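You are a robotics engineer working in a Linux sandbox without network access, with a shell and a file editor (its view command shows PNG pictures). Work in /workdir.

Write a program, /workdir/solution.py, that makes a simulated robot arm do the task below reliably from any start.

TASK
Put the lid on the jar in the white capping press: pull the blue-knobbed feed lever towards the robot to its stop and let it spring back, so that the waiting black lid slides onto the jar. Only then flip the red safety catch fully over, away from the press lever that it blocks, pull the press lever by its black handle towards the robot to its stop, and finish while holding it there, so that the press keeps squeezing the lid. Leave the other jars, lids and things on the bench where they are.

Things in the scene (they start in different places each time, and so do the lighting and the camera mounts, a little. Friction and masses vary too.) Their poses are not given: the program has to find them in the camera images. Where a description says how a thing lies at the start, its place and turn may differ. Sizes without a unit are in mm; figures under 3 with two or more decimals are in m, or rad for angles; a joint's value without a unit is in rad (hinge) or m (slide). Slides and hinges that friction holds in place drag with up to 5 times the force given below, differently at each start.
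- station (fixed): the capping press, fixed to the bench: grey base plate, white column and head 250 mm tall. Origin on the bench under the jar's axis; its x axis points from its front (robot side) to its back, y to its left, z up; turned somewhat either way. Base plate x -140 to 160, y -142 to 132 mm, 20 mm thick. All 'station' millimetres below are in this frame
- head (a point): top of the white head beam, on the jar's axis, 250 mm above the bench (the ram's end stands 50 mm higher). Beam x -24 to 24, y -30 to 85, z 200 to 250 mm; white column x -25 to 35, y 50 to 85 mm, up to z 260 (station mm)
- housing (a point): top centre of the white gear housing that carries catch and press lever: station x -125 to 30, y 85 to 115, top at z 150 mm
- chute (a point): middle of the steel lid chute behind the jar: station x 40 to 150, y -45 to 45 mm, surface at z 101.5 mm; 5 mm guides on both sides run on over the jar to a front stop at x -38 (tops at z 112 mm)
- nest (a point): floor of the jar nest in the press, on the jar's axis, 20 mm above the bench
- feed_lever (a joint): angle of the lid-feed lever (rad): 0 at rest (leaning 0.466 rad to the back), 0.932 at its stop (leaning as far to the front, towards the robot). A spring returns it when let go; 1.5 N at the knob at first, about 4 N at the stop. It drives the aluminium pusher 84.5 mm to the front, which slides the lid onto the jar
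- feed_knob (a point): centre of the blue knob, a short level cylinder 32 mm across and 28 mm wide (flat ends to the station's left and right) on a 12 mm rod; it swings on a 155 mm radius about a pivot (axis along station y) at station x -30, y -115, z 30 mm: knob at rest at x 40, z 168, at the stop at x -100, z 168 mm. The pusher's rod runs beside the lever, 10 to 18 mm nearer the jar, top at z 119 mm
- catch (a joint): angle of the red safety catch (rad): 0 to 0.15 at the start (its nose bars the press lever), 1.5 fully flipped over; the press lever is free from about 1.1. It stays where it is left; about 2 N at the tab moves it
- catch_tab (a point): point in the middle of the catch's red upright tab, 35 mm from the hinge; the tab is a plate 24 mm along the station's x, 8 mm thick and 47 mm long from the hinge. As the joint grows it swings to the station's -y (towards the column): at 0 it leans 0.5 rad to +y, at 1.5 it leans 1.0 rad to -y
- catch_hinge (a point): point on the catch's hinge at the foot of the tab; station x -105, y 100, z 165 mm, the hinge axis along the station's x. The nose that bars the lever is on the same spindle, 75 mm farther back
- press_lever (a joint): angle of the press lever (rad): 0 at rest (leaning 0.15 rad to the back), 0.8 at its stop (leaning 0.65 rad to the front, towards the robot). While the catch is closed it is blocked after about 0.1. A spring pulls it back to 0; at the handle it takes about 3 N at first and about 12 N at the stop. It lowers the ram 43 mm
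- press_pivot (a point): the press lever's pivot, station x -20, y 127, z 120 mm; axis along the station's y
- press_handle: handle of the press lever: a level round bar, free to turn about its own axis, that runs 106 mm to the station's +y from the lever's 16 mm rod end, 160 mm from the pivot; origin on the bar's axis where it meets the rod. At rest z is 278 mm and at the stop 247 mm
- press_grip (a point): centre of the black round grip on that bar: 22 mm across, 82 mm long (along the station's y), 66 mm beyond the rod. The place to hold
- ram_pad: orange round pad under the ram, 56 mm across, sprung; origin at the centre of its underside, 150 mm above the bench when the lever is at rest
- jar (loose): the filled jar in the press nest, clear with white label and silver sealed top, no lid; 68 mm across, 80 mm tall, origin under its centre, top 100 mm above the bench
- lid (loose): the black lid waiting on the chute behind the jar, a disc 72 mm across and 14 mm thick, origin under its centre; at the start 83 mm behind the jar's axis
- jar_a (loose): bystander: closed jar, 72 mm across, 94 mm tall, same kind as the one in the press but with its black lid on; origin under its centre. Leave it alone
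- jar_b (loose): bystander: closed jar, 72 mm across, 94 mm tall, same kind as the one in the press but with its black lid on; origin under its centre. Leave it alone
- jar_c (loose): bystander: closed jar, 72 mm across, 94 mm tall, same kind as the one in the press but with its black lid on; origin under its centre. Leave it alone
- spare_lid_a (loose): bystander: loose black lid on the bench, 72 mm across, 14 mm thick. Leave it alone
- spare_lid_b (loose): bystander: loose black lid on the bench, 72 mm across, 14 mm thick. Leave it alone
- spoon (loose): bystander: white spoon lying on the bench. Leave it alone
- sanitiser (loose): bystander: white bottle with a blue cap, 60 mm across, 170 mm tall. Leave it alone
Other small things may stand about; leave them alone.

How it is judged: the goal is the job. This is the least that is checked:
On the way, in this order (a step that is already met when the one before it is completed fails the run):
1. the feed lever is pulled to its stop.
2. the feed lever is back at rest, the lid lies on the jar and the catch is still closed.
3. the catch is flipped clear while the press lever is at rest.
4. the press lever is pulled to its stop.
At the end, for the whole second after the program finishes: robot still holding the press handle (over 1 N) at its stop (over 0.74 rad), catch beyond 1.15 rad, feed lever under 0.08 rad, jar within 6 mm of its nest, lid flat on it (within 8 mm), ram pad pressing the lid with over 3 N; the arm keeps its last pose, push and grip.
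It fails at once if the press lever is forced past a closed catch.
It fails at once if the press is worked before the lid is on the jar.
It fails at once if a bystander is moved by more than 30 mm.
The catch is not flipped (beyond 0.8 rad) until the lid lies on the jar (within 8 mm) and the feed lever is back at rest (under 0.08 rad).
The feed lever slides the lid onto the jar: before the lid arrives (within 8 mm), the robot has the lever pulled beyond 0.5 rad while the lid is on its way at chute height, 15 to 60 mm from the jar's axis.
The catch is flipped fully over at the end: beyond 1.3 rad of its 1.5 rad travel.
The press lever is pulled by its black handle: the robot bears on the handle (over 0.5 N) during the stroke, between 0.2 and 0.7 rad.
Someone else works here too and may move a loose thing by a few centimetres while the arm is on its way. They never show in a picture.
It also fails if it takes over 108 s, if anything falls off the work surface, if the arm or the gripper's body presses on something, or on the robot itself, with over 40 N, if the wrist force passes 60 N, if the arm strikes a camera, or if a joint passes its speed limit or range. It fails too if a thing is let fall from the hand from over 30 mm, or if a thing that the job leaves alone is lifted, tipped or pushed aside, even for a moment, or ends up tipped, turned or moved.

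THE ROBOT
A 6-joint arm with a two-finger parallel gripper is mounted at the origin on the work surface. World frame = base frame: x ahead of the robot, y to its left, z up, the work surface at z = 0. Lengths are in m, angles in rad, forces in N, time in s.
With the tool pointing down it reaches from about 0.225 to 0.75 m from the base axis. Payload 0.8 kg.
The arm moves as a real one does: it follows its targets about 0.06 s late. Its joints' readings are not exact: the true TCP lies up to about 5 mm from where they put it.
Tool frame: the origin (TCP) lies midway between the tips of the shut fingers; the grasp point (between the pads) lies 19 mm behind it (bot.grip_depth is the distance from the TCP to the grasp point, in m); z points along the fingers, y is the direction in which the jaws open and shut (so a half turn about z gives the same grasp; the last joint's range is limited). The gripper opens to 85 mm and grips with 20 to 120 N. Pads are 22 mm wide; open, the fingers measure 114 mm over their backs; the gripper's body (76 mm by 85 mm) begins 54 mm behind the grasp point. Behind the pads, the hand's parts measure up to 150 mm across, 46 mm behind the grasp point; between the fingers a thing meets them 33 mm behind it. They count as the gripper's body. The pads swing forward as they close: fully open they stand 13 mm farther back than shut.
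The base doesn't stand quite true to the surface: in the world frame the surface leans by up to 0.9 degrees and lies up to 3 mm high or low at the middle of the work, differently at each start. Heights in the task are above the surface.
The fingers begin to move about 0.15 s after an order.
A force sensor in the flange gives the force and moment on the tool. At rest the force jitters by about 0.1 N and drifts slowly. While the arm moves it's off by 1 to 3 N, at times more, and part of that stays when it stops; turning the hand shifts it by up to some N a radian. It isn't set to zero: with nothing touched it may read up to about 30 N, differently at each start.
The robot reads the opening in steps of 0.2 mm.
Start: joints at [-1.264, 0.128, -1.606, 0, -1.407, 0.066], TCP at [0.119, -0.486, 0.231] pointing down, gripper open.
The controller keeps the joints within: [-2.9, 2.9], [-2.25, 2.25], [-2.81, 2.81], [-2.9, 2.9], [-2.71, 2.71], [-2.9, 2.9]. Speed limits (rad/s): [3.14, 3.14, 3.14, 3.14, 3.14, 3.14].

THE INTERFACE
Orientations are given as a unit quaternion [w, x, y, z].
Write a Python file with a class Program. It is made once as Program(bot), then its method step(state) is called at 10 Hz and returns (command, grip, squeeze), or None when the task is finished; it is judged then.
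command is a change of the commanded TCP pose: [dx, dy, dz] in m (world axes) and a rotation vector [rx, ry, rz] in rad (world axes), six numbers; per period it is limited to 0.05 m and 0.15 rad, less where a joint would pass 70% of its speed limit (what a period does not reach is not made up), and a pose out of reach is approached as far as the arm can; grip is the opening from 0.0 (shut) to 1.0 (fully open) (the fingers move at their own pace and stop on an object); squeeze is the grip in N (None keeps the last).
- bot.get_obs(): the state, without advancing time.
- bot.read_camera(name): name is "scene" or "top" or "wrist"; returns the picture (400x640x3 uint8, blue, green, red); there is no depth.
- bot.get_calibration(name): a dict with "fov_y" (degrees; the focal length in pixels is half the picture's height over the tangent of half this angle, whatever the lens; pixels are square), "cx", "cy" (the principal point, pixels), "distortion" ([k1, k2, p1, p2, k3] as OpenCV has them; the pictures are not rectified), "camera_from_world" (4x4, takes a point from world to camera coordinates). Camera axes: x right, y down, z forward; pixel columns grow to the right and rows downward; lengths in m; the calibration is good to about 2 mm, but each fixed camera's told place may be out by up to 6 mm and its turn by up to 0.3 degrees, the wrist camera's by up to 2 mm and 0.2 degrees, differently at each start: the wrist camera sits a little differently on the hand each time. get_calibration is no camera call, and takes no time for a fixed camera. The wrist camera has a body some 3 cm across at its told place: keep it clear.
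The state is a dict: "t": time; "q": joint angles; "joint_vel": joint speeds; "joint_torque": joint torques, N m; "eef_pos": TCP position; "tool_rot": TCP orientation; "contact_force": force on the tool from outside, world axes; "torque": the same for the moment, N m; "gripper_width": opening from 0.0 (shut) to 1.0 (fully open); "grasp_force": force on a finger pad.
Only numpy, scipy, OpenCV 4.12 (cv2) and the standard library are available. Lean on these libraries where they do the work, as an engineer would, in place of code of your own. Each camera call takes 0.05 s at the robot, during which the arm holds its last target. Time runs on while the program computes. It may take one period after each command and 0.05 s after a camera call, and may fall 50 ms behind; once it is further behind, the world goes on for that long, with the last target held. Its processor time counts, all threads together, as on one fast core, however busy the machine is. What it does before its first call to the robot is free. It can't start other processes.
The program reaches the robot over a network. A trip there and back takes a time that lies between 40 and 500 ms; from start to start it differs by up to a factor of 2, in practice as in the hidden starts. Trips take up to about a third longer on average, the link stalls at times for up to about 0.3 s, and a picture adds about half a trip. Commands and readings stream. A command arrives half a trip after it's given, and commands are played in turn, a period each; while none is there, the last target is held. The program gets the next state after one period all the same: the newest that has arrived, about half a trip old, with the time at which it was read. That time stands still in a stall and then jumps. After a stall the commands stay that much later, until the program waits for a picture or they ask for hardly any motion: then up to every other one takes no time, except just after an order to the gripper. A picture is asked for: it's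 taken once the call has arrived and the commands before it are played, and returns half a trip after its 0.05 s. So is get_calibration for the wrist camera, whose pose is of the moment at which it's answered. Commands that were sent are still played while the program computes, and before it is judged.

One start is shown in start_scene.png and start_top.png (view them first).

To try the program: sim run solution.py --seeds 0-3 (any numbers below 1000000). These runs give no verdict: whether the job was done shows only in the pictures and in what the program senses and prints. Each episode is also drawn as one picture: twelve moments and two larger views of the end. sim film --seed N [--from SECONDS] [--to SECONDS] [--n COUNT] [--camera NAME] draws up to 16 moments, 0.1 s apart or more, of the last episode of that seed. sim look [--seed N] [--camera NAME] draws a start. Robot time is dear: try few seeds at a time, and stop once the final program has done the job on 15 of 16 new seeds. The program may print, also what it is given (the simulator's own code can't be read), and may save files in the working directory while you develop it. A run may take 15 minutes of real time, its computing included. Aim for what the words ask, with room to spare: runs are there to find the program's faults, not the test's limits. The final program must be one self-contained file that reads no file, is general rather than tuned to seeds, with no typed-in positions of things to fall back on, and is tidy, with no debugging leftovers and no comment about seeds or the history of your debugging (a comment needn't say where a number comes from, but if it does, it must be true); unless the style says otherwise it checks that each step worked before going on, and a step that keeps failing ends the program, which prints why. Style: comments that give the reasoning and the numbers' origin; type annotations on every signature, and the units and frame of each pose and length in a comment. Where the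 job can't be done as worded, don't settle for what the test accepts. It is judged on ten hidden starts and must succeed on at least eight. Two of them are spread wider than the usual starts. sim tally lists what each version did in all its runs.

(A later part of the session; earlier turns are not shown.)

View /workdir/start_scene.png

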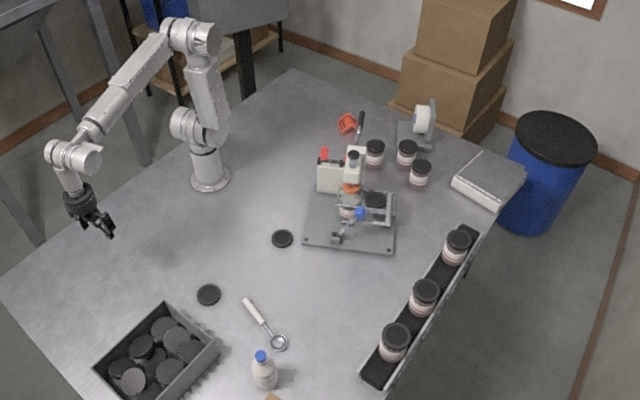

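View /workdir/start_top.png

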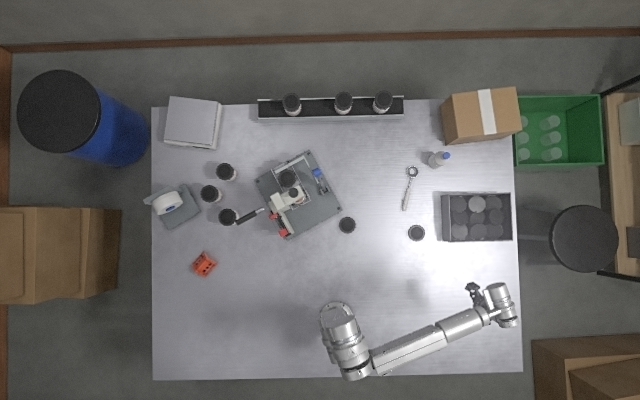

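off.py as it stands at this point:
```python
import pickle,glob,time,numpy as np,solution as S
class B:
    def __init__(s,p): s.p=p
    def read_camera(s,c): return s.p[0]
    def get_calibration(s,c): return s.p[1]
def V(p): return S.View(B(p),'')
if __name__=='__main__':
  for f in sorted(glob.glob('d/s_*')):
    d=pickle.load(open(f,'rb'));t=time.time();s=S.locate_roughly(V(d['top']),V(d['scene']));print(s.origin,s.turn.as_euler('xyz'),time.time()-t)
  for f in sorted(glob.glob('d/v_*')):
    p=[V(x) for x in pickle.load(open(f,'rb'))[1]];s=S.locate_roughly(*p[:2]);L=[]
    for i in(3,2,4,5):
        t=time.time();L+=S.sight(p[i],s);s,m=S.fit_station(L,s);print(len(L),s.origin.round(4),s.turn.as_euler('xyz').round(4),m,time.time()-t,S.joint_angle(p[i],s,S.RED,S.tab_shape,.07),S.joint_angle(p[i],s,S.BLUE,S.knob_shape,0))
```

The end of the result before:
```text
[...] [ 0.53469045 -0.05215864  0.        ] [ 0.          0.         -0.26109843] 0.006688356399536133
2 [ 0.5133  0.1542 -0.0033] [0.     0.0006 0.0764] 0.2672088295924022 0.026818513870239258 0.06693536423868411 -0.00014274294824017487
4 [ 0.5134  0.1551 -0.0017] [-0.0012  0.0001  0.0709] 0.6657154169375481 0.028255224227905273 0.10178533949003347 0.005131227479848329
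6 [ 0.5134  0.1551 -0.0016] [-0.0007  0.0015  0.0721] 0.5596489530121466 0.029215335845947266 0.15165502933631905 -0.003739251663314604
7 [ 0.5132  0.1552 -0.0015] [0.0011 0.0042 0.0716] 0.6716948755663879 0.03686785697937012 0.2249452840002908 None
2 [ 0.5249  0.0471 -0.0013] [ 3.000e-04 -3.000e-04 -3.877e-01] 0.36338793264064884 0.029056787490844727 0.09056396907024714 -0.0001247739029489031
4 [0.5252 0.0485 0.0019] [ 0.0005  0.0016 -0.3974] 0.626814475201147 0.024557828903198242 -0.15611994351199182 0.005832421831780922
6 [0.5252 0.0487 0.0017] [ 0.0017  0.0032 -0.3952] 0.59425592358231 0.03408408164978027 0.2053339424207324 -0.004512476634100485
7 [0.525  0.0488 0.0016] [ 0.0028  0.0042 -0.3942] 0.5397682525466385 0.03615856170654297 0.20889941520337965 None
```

```bash
cd /workdir; cat solution.py wrap.txt > dev.py; sim run dev.py --seeds 2
```

```text
seed 2: ran (58.23 s)
  peaks (forces smoothed over 0.04 s; joint_speed as a share of its limit): {'wrist_N': 21.43, 'joint_speed': 0.41}
  printed:
      4.5 s  press at [ 0.6009  0.0235 -0.004 ] m, turned [ 0.     0.    -0.139] rad, misfit 0.3 px
      6.3 s  press at [ 0.6005  0.0243 -0.0033] m, turned [-0.     0.    -0.142] rad, misfit 0.6 px
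     10.3 s  grasp 0.000 f=[ 0.3 -0.4 -1.8] ft=0.0 lag=[-0. -0.  0.] w=27.4 g=35
     11.5 s  pull 0.223 f=[-5.   0.1  7.7] ft=6.7 lag=[0.4 0.3 0.3] w=27.4 g=33
     12.6 s  pull 0.446 f=[-7.2  1.9 10.5] ft=7.4 lag=[0.2 0.6 0.4] w=27.4 g=33
     13.7 s  pull 0.669 f=[-9.5  2.3 11.5] ft=7.0 lag=[-0.6  0.8 -0.2] w=27.4 g=32
     14.8 s  pull 0.892 f=[-12.9   2.7   9.8] ft=7.7 lag=[-2.2  0.9 -1.8] w=27.4 g=32
     15.3 s  creep 0.900 f=[-13.2   2.6   9.7] ft=7.9 lag=[-2.7  0.9 -2. ] w=27.4 g=33
     15.8 s  creep 0.908 f=[-13.4   2.9   9.5] ft=8.0 lag=[-2.8  0.9 -2.1] w=27.4 g=33
     16.4 s  creep 0.916 f=[-13.7   2.7   9.2] ft=8.3 lag=[-2.9  0.9 -2.2] w=27.4 g=33
     17.0 s  creep 0.924 f=[-13.7   3.1   9.3] ft=8.2 lag=[-3.1  0.9 -2.4] w=27.4 g=33
     17.5 s  creep 0.932 f=[-13.4   3.2   9. ] ft=7.9 lag=[-3.   0.9 -2.4] w=27.4 g=33
     18.0 s  creep 0.940 f=[-13.5   3.    9. ] ft=8.0 lag=[-3.2  0.9 -2.5] w=27.4 g=33
     18.5 s  creep 0.948 f=[-12.8   3.    8.2] ft=7.5 lag=[-3.2  0.9 -2.6] w=27.4 g=33
     19.2 s  creep 0.956 f=[-13.1   2.6   8.1] ft=7.7 lag=[-3.4  0.9 -2.7] w=27.4 g=33
     19.7 s  creep 0.964 f=[-12.9   2.9   7.6] ft=7.7 lag=[-3.4  0.9 -2.8] w=27.4 g=33
     20.2 s  creep 0.972 f=[-12.5   3.1   7.4] ft=7.3 lag=[-3.5  0.9 -2.9] w=27.4 g=33
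     20.8 s  creep 0.980 f=[-13.    3.    7.6] ft=7.6 lag=[-3.7  0.9 -3.1] w=27.4 g=33
     21.3 s  creep 0.988 f=[-12.9   3.    6.9] ft=7.7 lag=[-3.7  0.9 -3.2] w=27.4 g=33
     23.8 s  feed 0.006688319267862072
     26.3 s  press at [ 0.6005  0.0238 -0.0029] m, turned [-0.     0.001 -0.142] rad, misfit 0.5 px
     30.5 s  catch 0.500 f=[  5.5  -5.8 -12.6] ft=0.0 lag=[-0.  -3.4 -3.6] w=-0.0 g=5
     32.0 s  catch 1.250 f=[ 1.3 -1.3 -8. ] ft=6.4 lag=[-0.7 -0.5 -2.3] w=-0.0 g=3
     32.5 s  creep 1.290 f=[ 1.  -1.5 -8.1] ft=6.8 lag=[-0.7 -0.6 -2.3] w=-0.0 g=3
     33.0 s  creep 1.330 f=[ 1.4 -1.6 -8.4] ft=7.3 lag=[-0.8 -0.7 -2.5] w=-0.0 g=3
     33.5 s  creep 1.370 f=[ 1.5 -1.3 -9.2] ft=7.9 lag=[-0.8 -0.7 -2.6] w=-0.0 g=3
     34.0 s  creep 1.410 f=[ 1.8 -0.6 -9.5] ft=7.9 lag=[-0.8 -0.5 -2.6] w=-0.0 g=3
     34.5 s  creep 1.450 f=[ 1.5 -0.4 -9.6] ft=8.1 lag=[-0.8 -0.2 -2.6] w=-0.0 g=4
     35.0 s  creep 1.490 f=[ 1.9  0.6 -9.5] ft=7.6 lag=[-0.8  0.  -2.6] w=-0.0 g=4
     35.5 s  creep 1.530 f=[ 1.6  1.4 -9.5] ft=7.5 lag=[-0.8  0.3 -2.6] w=0.0 g=4
     36.0 s  creep 1.570 f=[ 1.6  1.6 -9.5] ft=7.5 lag=[-0.8  0.5 -2.5] w=0.0 g=4
     36.5 s  creep 1.610 f=[ 2.1  2.1 -9.8] ft=7.8 lag=[-0.8  0.7 -2.5] w=0.0 g=4
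     37.0 s  creep 1.650 f=[  3.2   0.7 -12.1] ft=10.8 lag=[-0.8  0.5 -3.1] w=-0.0 g=5
     37.5 s  creep 1.690 f=[  5.   -0.3 -16.1] ft=15.1 lag=[-0.9 -0.1 -4. ] w=-0.0 g=7
     38.1 s  creep 1.730 f=[  6.6  -0.7 -19.8] ft=18.9 lag=[-0.9 -0.6 -5. ] w=-0.0 g=9
     39.7 s  catch 1.644316853563285
     45.3 s  grasp 0.000 f=[ 0.5 -0.5 -1.8] ft=0.0 lag=[-0.   0.1  0.1] w=20.9 g=37
     46.5 s  pull 0.190 f=[-4.  -0.4  2.5] ft=3.9 lag=[ 0.2  0.4 -0. ] w=20.9 g=37
     47.6 s  pull 0.380 f=[-5.6  2.1  2.1] ft=5.0 lag=[0.4 0.6 0. ] w=20.9 g=37
     48.7 s  pull 0.570 f=[-7.5  2.   2.1] ft=6.0 lag=[-0.2  0.7 -0.3] w=20.9 g=36
     49.8 s  pull 0.760 f=[-13.    1.3   0.9] ft=10.1 lag=[-2.3  0.9 -1.8] w=20.9 g=37
     50.3 s  creep 0.768 f=[-13.1   1.3   0.6] ft=10.3 lag=[-2.6  0.9 -2. ] w=20.9 g=37
     50.8 s  creep 0.776 f=[-13.3   1.5   0.7] ft=10.4 lag=[-2.7  0.9 -2.2] w=20.9 g=37
     51.2 s  creep 0.784 f=[-13.5   1.2   0.6] ft=10.5 lag=[-2.8  0.9 -2.3] w=20.9 g=37
     51.8 s  creep 0.792 f=[-13.5   1.5   0.1] ft=10.8 lag=[-2.9  0.9 -2.4] w=20.9 g=37
     52.4 s  creep 0.800 f=[-14.4   1.3  -0.1] ft=11.5 lag=[-3.   0.9 -2.5] w=20.9 g=37
     52.9 s  creep 0.808 f=[-14.2   2.   -0.1] ft=11.3 lag=[-3.2  0.9 -2.6] w=20.9 g=37
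     53.4 s  creep 0.816 f=[-14.3   1.7  -0.2] ft=11.3 lag=[-3.3  0.9 -2.8] w=20.9 g=37
     53.9 s  creep 0.824 f=[-14.7   1.8  -0.7] ft=11.9 lag=[-3.4  0.9 -2.9] w=20.9 g=37
     54.4 s  creep 0.832 f=[-15.    1.7  -0.7] ft=12.1 lag=[-3.7  0.9 -3.1] w=20.9 g=37
     54.9 s  creep 0.840 f=[-17.    1.7  -1.4] ft=14.0 lag=[-4.6  0.9 -3.9] w=20.9 g=37
     55.4 s  creep 0.848 f=[-19.1   1.7  -2.2] ft=16.0 lag=[-5.4  0.8 -4.6] w=20.9 g=37
     55.9 s  creep 0.856 f=[-21.3   1.8  -3.3] ft=18.3 lag=[-6.3  0.8 -5.4] w=20.9 g=37
     56.8 s  end 0.000 f=[-21.3   1.5  -3.2] ft=0.0 lag=[-6.3  0.8 -5.4] w=20.9 g=37
seed 2 drawn, picture: /workdir/pics/film_7_2.png
1 run
```

View /workdir/pics/film_7_2.png

```bash
cd /workdir; cat > show.py <<'E'
import pickle,glob,sys,cv2,numpy as np
f=sorted(glob.glob('d/r_*'))[int(sys.argv[1])]
log,p,S=pickle.load(open(f,'rb'))
I=[cv2.resize(a[0],None,fx=1.5,fy=1.5,interpolation=cv2.INTER_CUBIC) for a in p[3:]]
if len(I)%2:I.append(I[0]*0)
cv2.imwrite('m.png',np.vstack([np.hstack(I[i:i+2]) for i in range(0,len(I),2)]))
E
python3 show.py -1; sim film --seed 2 --from 27.5 --to 39 --n 12 --camera wrist
```

View /workdir/m.png

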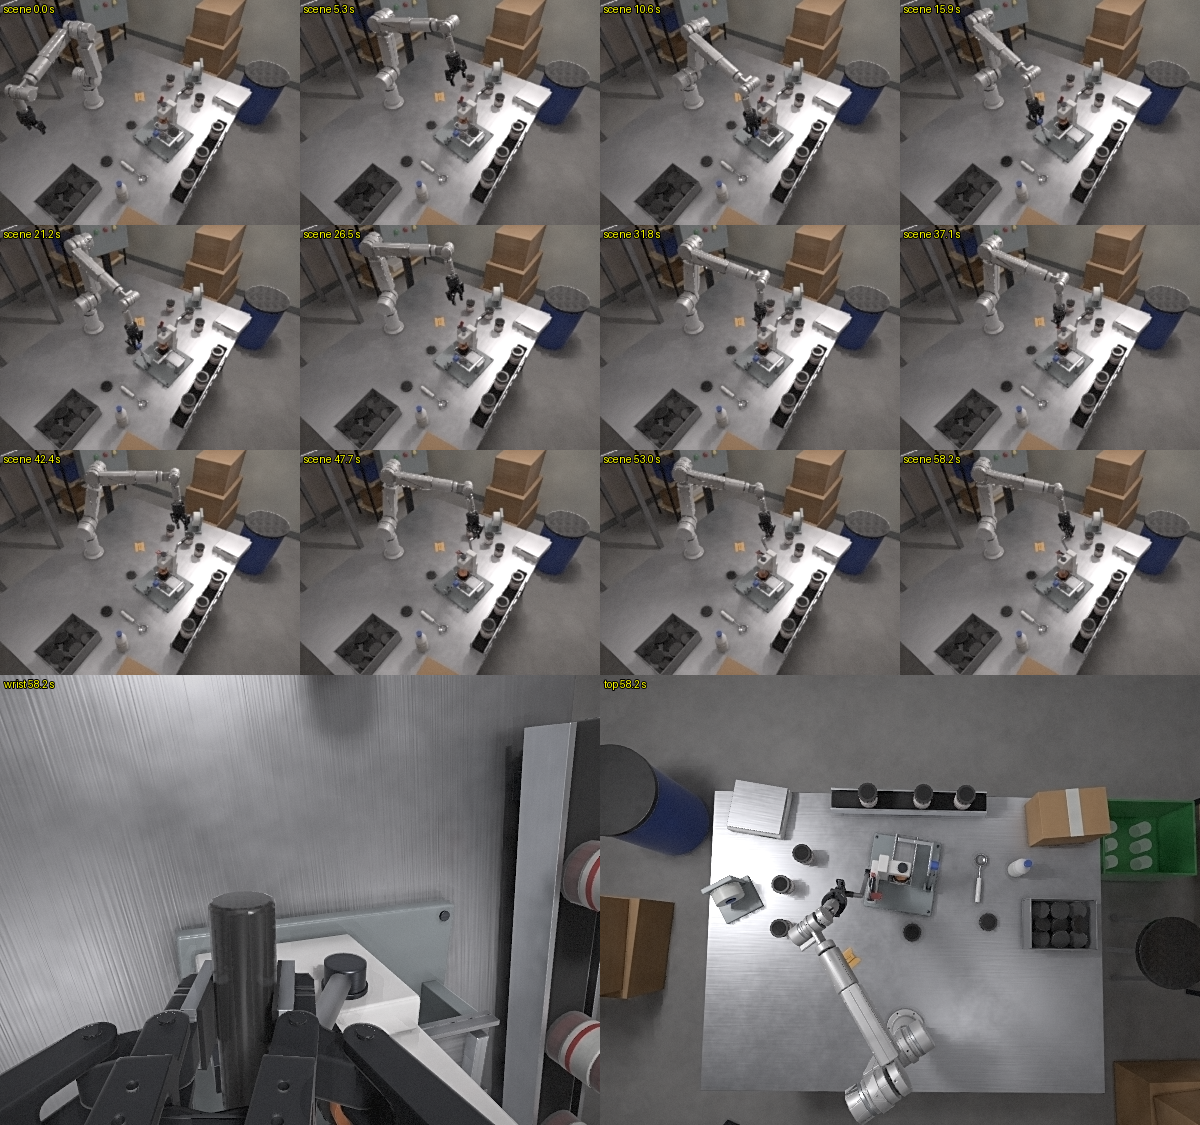

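```text
picture: /workdir/pics/part_0_2.png
```

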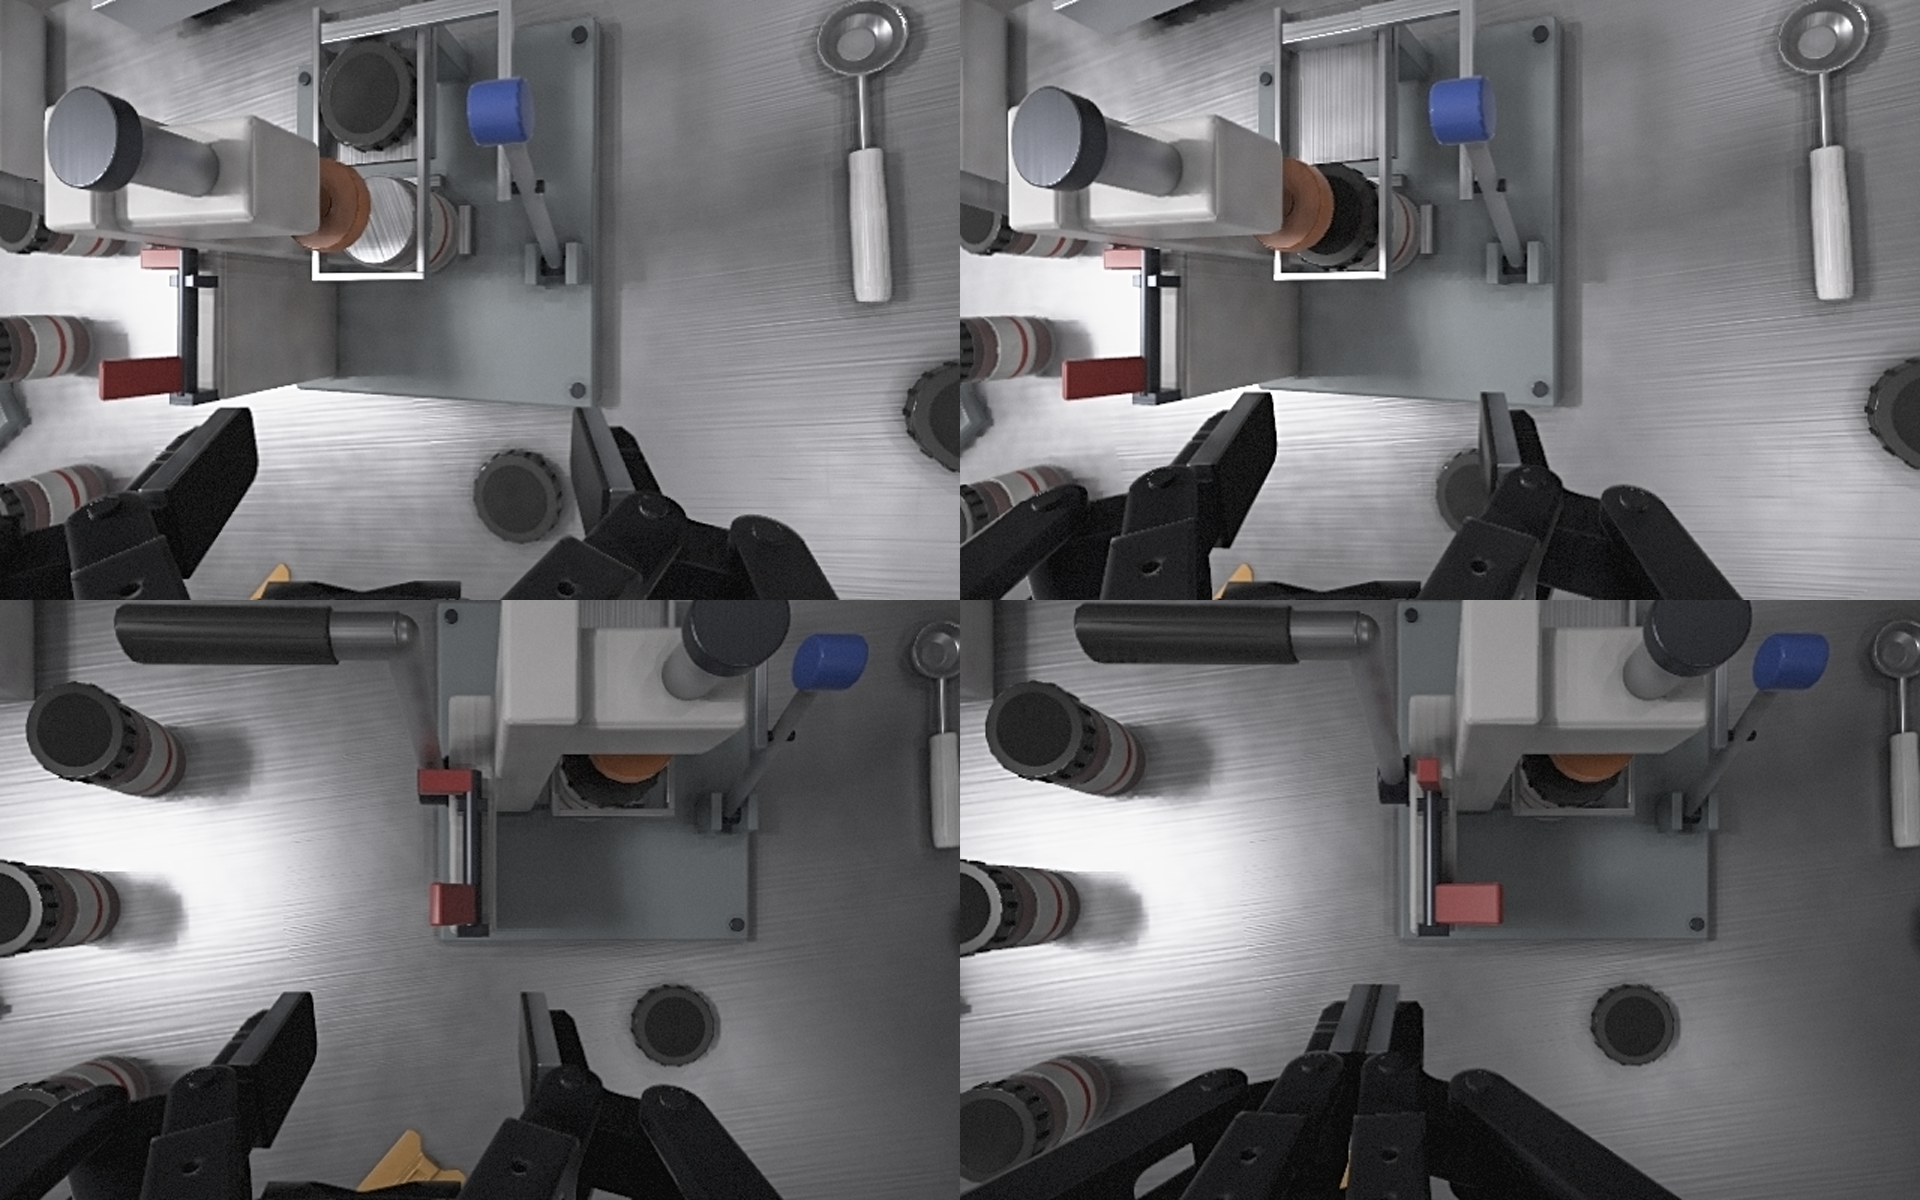

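```bash
cd /workdir; sim film --seed 2 --from 9 --to 22.2 --n 12 --camera wrist; cp pics/part_0_2.png p0.png; ls pics
```

View /workdir/p0.png

```text
picture: /workdir/pics/part_1_2.png
film_6_0.png
film_6_1.png
film_7_2.png
look_1.png
look_2.png
look_3.png
look_4.png
look_5.png
look_6.png
look_7.png
look_8.png
look_9.png
part_0_2.png
part_1_2.png
```

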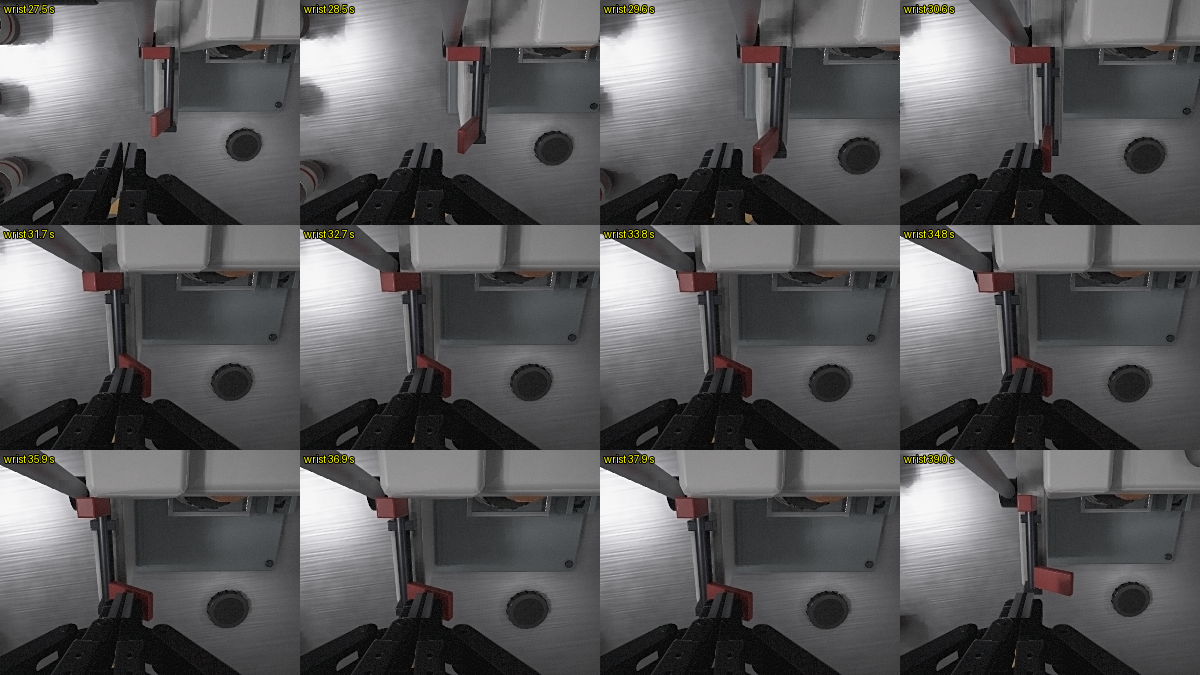

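View /workdir/pics/part_1_2.png

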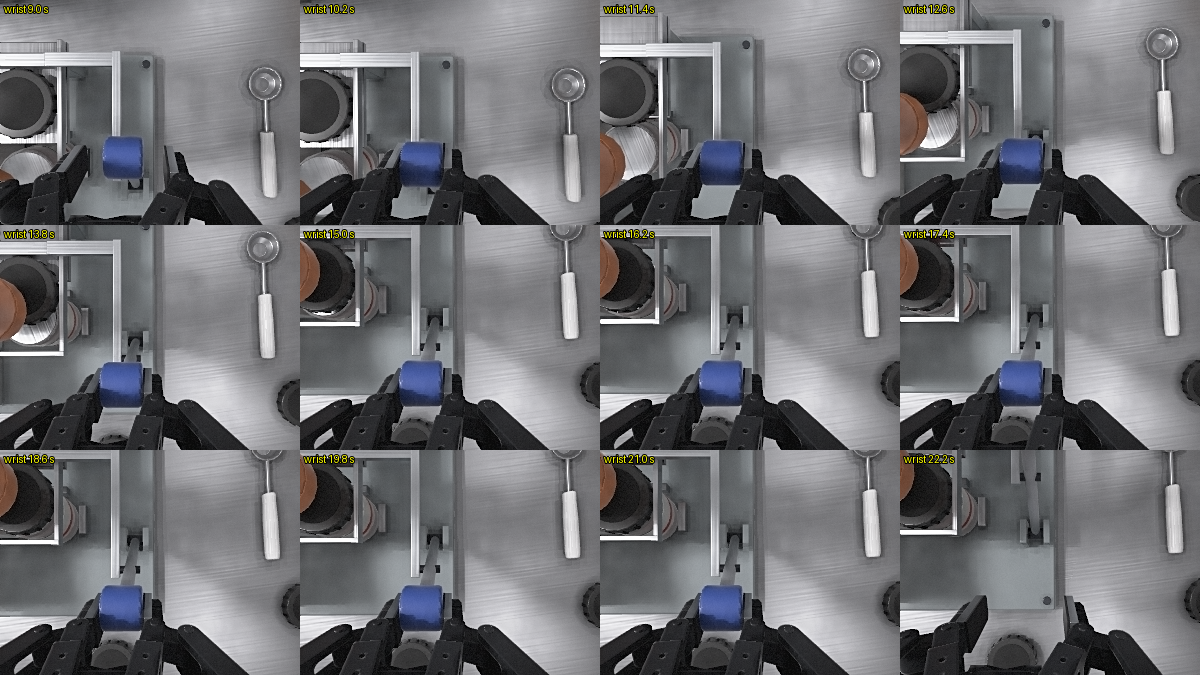

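```bash
cd /workdir; cat > t.py <<'E'
from off import *
import cv2
from scipy.spatial.transform import Rotation as R
from scipy.optimize import least_squares
np.set_printoptions(precision=4,suppress=True,linewidth=170)
E=[]
for f in sorted(glob.glob('d/v_*')):
    p=[V(x) for x in pickle.load(open(f,'rb'))[1]];E.append((S.locate_roughly(*p[:2]),p[2:5],None))
for f in sorted(glob.glob('d/r_*')):
    p=[V(x) for x in pickle.load(open(f,'rb'))[1]];E.append((S.locate_roughly(*p[:2]),p[2:6],p[6]))
O=[]
for s,vs,fl in E:
    L=sum([S.sight(v,s) for v in vs],[]);s,_=S.fit_station(L,s)
    O.append((s,L,fl and (fl,fl.outline(S.RED,s.to_world(S.tab_shape(1.5))))))
def tab(a,g): return S.on_catch(np.array([[x,y,z] for x in(-g[2],g[2]) for y in(-g[3],g[3]) for z in g[:2]]),a)
def res(x):
    g=x[:4]/1e3;r=[]
    for i,(s,L,fl) in enumerate(O):
        v=x[6+7*i:13+7*i];st=S.Station(v[:3],R.from_euler('xyz',v[3:6]))
        for l in L: r.append(l.view.reach(st.to_world(S.knob_shape(0) if l.is_knob else tab(v[6],g)))-l.outline-x[4+l.is_knob])
        if fl: r.append(fl[0].reach(st.to_world(tab(1.5,g)))-fl[1]-x[4])
        r.append(v[3:5]/.01)
    return np.concatenate(r)
x0=np.r_[4,47,12,4,0,0,np.concatenate([np.r_[s.origin,s.turn.as_euler('xyz'),.07] for s,_,_ in O])]
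f=least_squares(res,x0,loss='soft_l1',x_scale='jac');print(f.x[:6],f.fun.std());print(f.x[6:].reshape(-1,7))
s,L,fl=O[-1];v=f.x[-7:];st=S.Station(v[:3],R.from_euler('xyz',v[3:6]));I=[]
for w,a in [(x,v[6]) for x in E[-1][1][:2]+E[-1][1][3:]]+[(fl[0],1.5)]:
    P=w.project(st.to_world(tab(a,f.x[:4]/1e3)));c=(P.mean(0)-40).astype(int)
    im=cv2.resize(w.image[c[1]:c[1]+80,c[0]:c[0]+80].astype(np.uint8),None,fx=6,fy=6,interpolation=cv2.INTER_NEAREST)
    cv2.polylines(im,[cv2.convexHull(((P-c+.5)*6).astype(np.int32))],True,(0,255,0),1);I.append(im)
J=[]
for w in [E[0][1][0],E[1][1][0],E[2][1][1],E[2][1][2]]:
    s=O[[i for i in range(3) if w in E[i][1]][0]][0]
    X,Y=np.meshgrid(np.arange(140,-60,-1.),np.arange(60,-60,-1.),indexing='ij')
    px=w.project(s.to_world(np.c_[X.ravel(),Y.ravel(),X.ravel()*0+114]/1e3)).reshape(200,120,2).astype(np.float32)
    im=cv2.resize(cv2.remap(w.image,px,None,cv2.INTER_LINEAR).astype(np.uint8),None,fx=4,fy=4)
    for x in(0,83):cv2.circle(im,(242,(140-x)*4+2),144,(0,255,0))
    J.append(im)
cv2.imwrite('m.png',np.vstack([np.hstack(I),np.hstack(J)]))
E
python3 t.py
```

View /workdir/m.png

```text
[ 9.4859 46.7535  9.646   5.1882 -2.1942  2.3334] 2.343786884361385
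[[ 0.5139  0.1538 -0.0023 -0.0105 -0.0019  0.0707  0.2114]
 [ 0.526   0.0474  0.0008 -0.0044 -0.0043 -0.3966  0.2509]
 [ 0.6003  0.0222 -0.004  -0.0135  0.0003 -0.1452  0.2159]]
```

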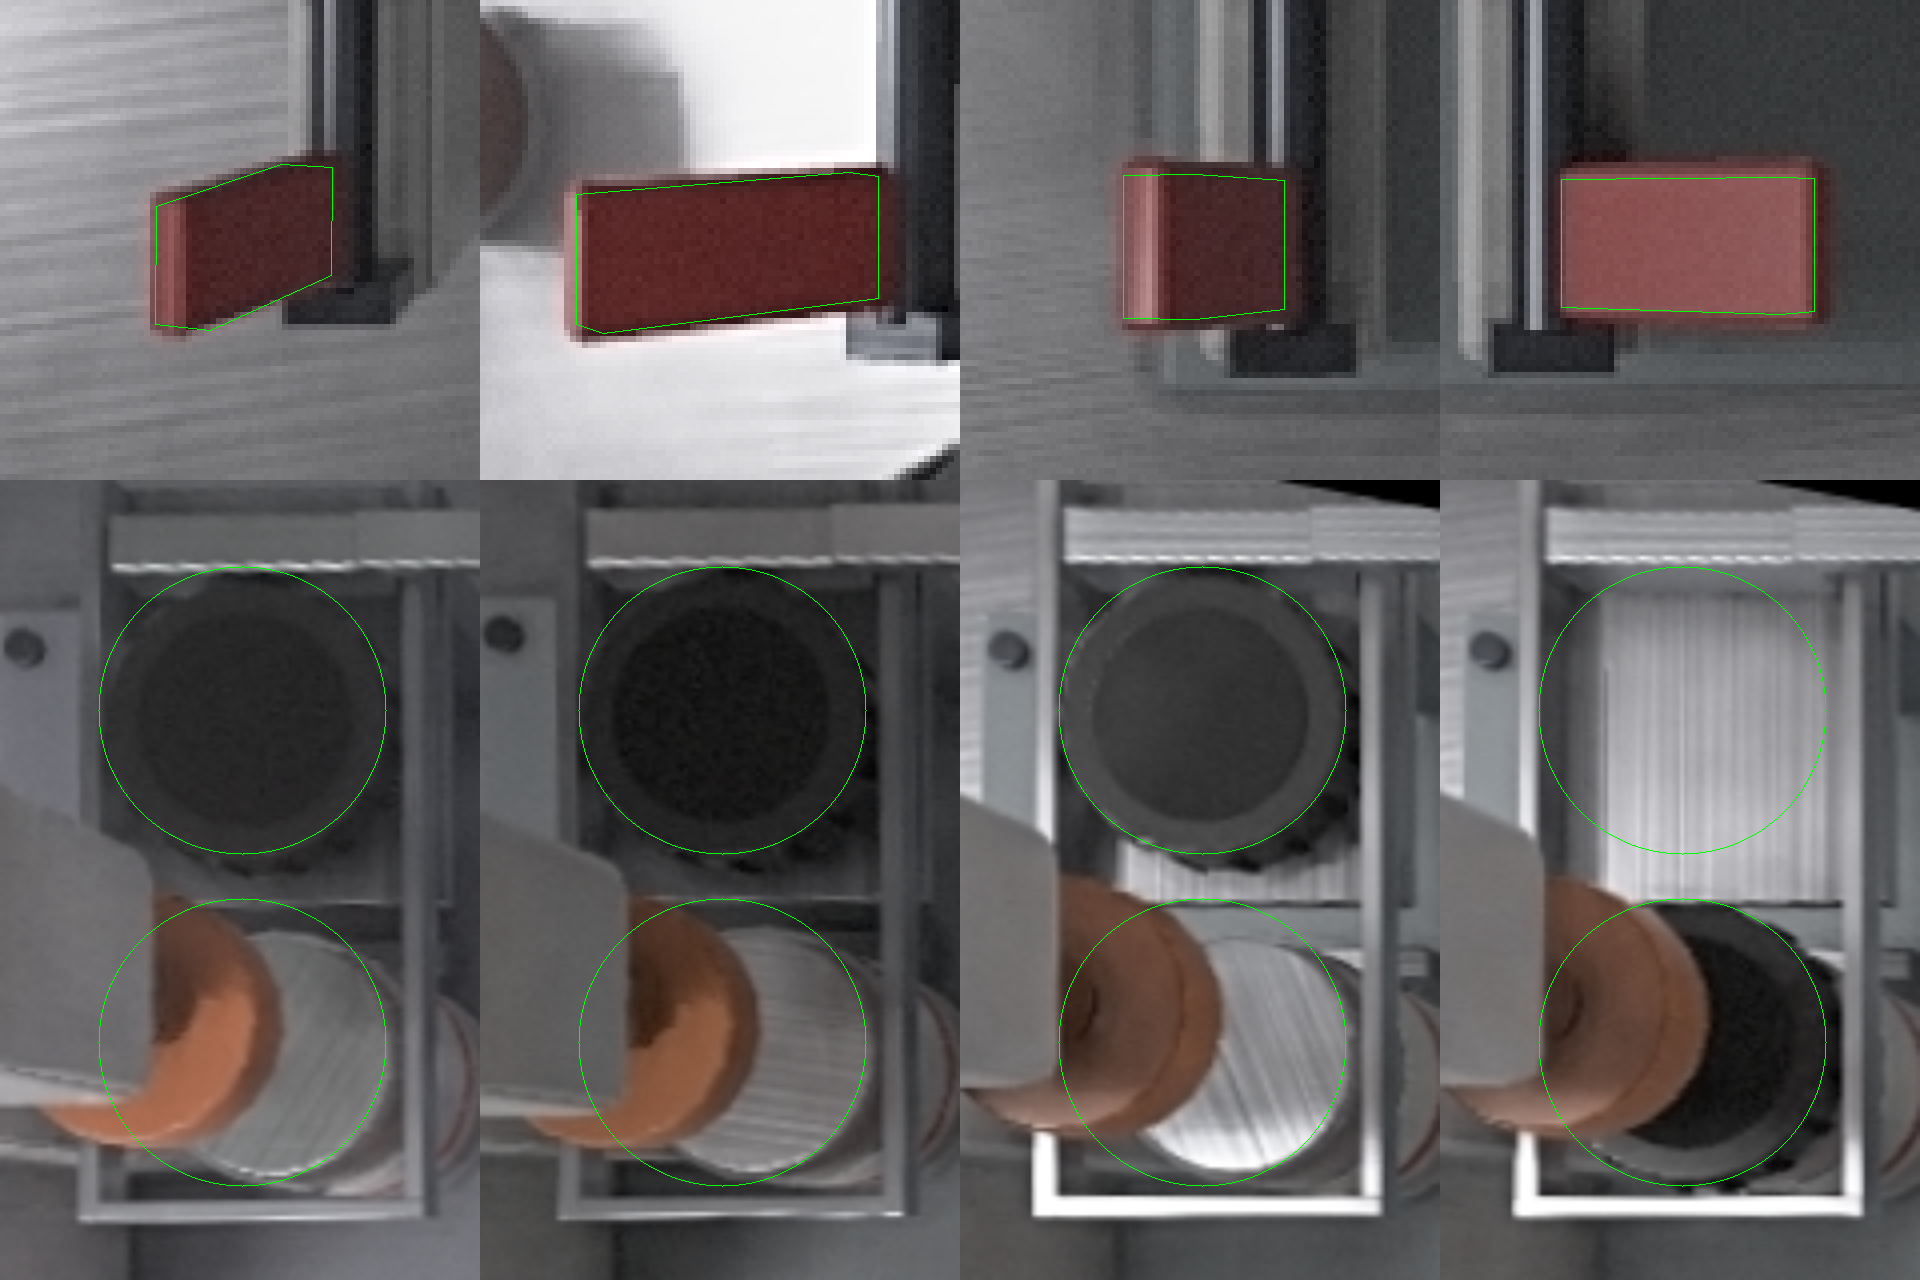

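```bash
cd /workdir; cat >> t.py <<'E'
k=0
for s,L,fl in O:
    for l in L: print('K' if l.is_knob else 'T',f.fun[k:k+16].round(1));k+=16
    if fl: print('F',f.fun[k:k+16].round(1));k+=16
    k+=2
I=[]
for l in O[-1][1]:
    w=l.view
    P=w.project(O[-1][0].to_world(S.knob_shape(0) if l.is_knob else S.tab_shape(.07)));c=(P.mean(0)-40).astype(int).clip(0)
    im=cv2.resize(w.image[c[1]:c[1]+80,c[0]:c[0]+80].astype(np.uint8),None,fx=6,fy=6,interpolation=cv2.INTER_NEAREST)
    cv2.polylines(im,[cv2.convexHull(((P-c+.5)*6).astype(np.int32))],True,(0,255,0),1)
    for d,h in zip(S.DIRECTIONS,l.outline):
        q=(d*(h-d@c)+.5)*6;n=np.array([-d[1],d[0]])*2000;cv2.line(im,(q-n).astype(int),(q+n).astype(int),(0,255,255))
    I.append(im)
cv2.imwrite('m.png',np.vstack([np.hstack(I[::2]),np.hstack(I[1::2])]))
E
python3 t.py
```

View /workdir/m.png

```text
[ 9.4859 46.7535  9.646   5.1882 -2.1942  2.3334] 2.343786884361385
[[ 0.5139  0.1538 -0.0023 -0.0105 -0.0019  0.0707  0.2114]
 [ 0.526   0.0474  0.0008 -0.0044 -0.0043 -0.3966  0.2509]
 [ 0.6003  0.0222 -0.004  -0.0135  0.0003 -0.1452  0.2159]]
K [ 1.   0.  -0.2 -0.4 -1.  -0.3  0.5 -0.3 -0.3  0.3  1.   0.3  1.   2.2  2.7  2. ]
T [ -1.1  -0.7  -0.7  -1.   -0.   -1.1  -0.1  -0.1  -0.5   0.2  -2.  -15.8 -22.6 -11.7   0.2  -0.2]
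K [-1.4 -1.8 -0.5 -0.6 -1.6  0.   0.1 -0.3 -1.1 -0.6 -0.3 -0.5 -1.5 -0.7 -0.5 -1. ]
T [-0.6 -0.3  0.  -0.1  0.8  0.1  0.6  0.6  0.   0.5  0.6 -0.2  1.1  0.5  0.6 -0.1]
K [ 0.4 -0.1  0.1  0.2 -0.   0.1  0.9  0.4 -0.4 -1.1 -0.6 -0.7 -2.6 -1.   0.1 -0.2]
T [-1.3 -0.5  0.2 -0.2 -0.8 -0.7 -0.3  0.2  0.1 -0.5 -0.8 -1.  -1.3  0.1  0.  -0.3]
K [ 1.6 -0.2 -0.1 -0.7 -1.7 -0.2  0.4 -0.3 -0.5  0.4  1.1  0.5  0.2  2.2  2.4  2.1]
T [ -2.2  -1.7  -1.4  -1.3  -0.7  -1.5  -0.2   0.3  -3.   -9.1 -14.3 -17.1 -11.5   0.3  -0.5  -1.2]
K [-0.6 -1.2 -0.4 -0.3 -1.4  0.2  1.   0.3  0.1 -1.  -0.2 -0.8 -1.6 -0.6 -0.1 -0.7]
T [-0.4 -0.4  0.4  0.4  0.2 -0.4  0.3  1.1  0.2  0.6  0.6  0.1 -0.1 -0.2 -0.1 -0.4]
K [ 0.9  0.3  0.4  0.9 -0.3  0.4  0.9  0.2 -0.8  0.1  1.  -0.9 -3.3 -0.9 -0.1  0.3]
T [ 0.1  0.1  0.2 -0.2 -1.8 -0.9  0.1  0.1 -0.4 -0.1 -0.1 -1.  -0.6 -0.1  0.1 -0. ]
K [-1.3 -1.1  0.1  0.  -0.3  0.4  0.8 -0.2 -1.5 -1.6 -0.9 -1.3 -2.4 -0.9 -1.  -1.3]
T [-0.4  0.7  1.1  1.6  0.2  0.1  0.4  0.2  0.3  0.2 -0.1 -0.5  0.9  0.3  0.6  0.9]
K [ 3.4  1.6  0.9 -0.3 -0.7  0.4  0.6  0.1  0.6  0.7  1.1  0.4  0.9  2.6  2.8  2. ]
T [-0.3  0.2  0.4  0.4  0.7 -0.3  0.3 -0.4 -0.9  0.2  0.6  0.1  1.5  0.8  1.   0.2]
K [ 3.2  1.1  0.9 -0.3 -0.4  0.5  0.9  0.4  0.7  1.1  1.6  0.5  0.7  2.3  2.5  1.7]
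T [-0.9 -0.3  0.7  0.5  0.7 -0.2  0.6  0.4  0.4  0.6  0.9  0.2  1.5  1.   0.6  0.1]
K [-1.1 -1.2 -0.2  0.3 -0.1  0.4  0.9  0.6 -0.2 -0.7 -0.  -0.8 -0.9 -0.1  0.  -0.5]
T [-0.8 -0.2  0.7  0.4 -0.6 -0.5  0.1  0.4 -0.1  0.2 -0.1 -0.7 -0.9  0.5  0.3  0.2]
F [-0.3  0.9  1.3  0.6  0.6  1.1  1.8  1.9  2.   1.8  1.6  0.7 -0.3  0.   0.8  0.7]
```

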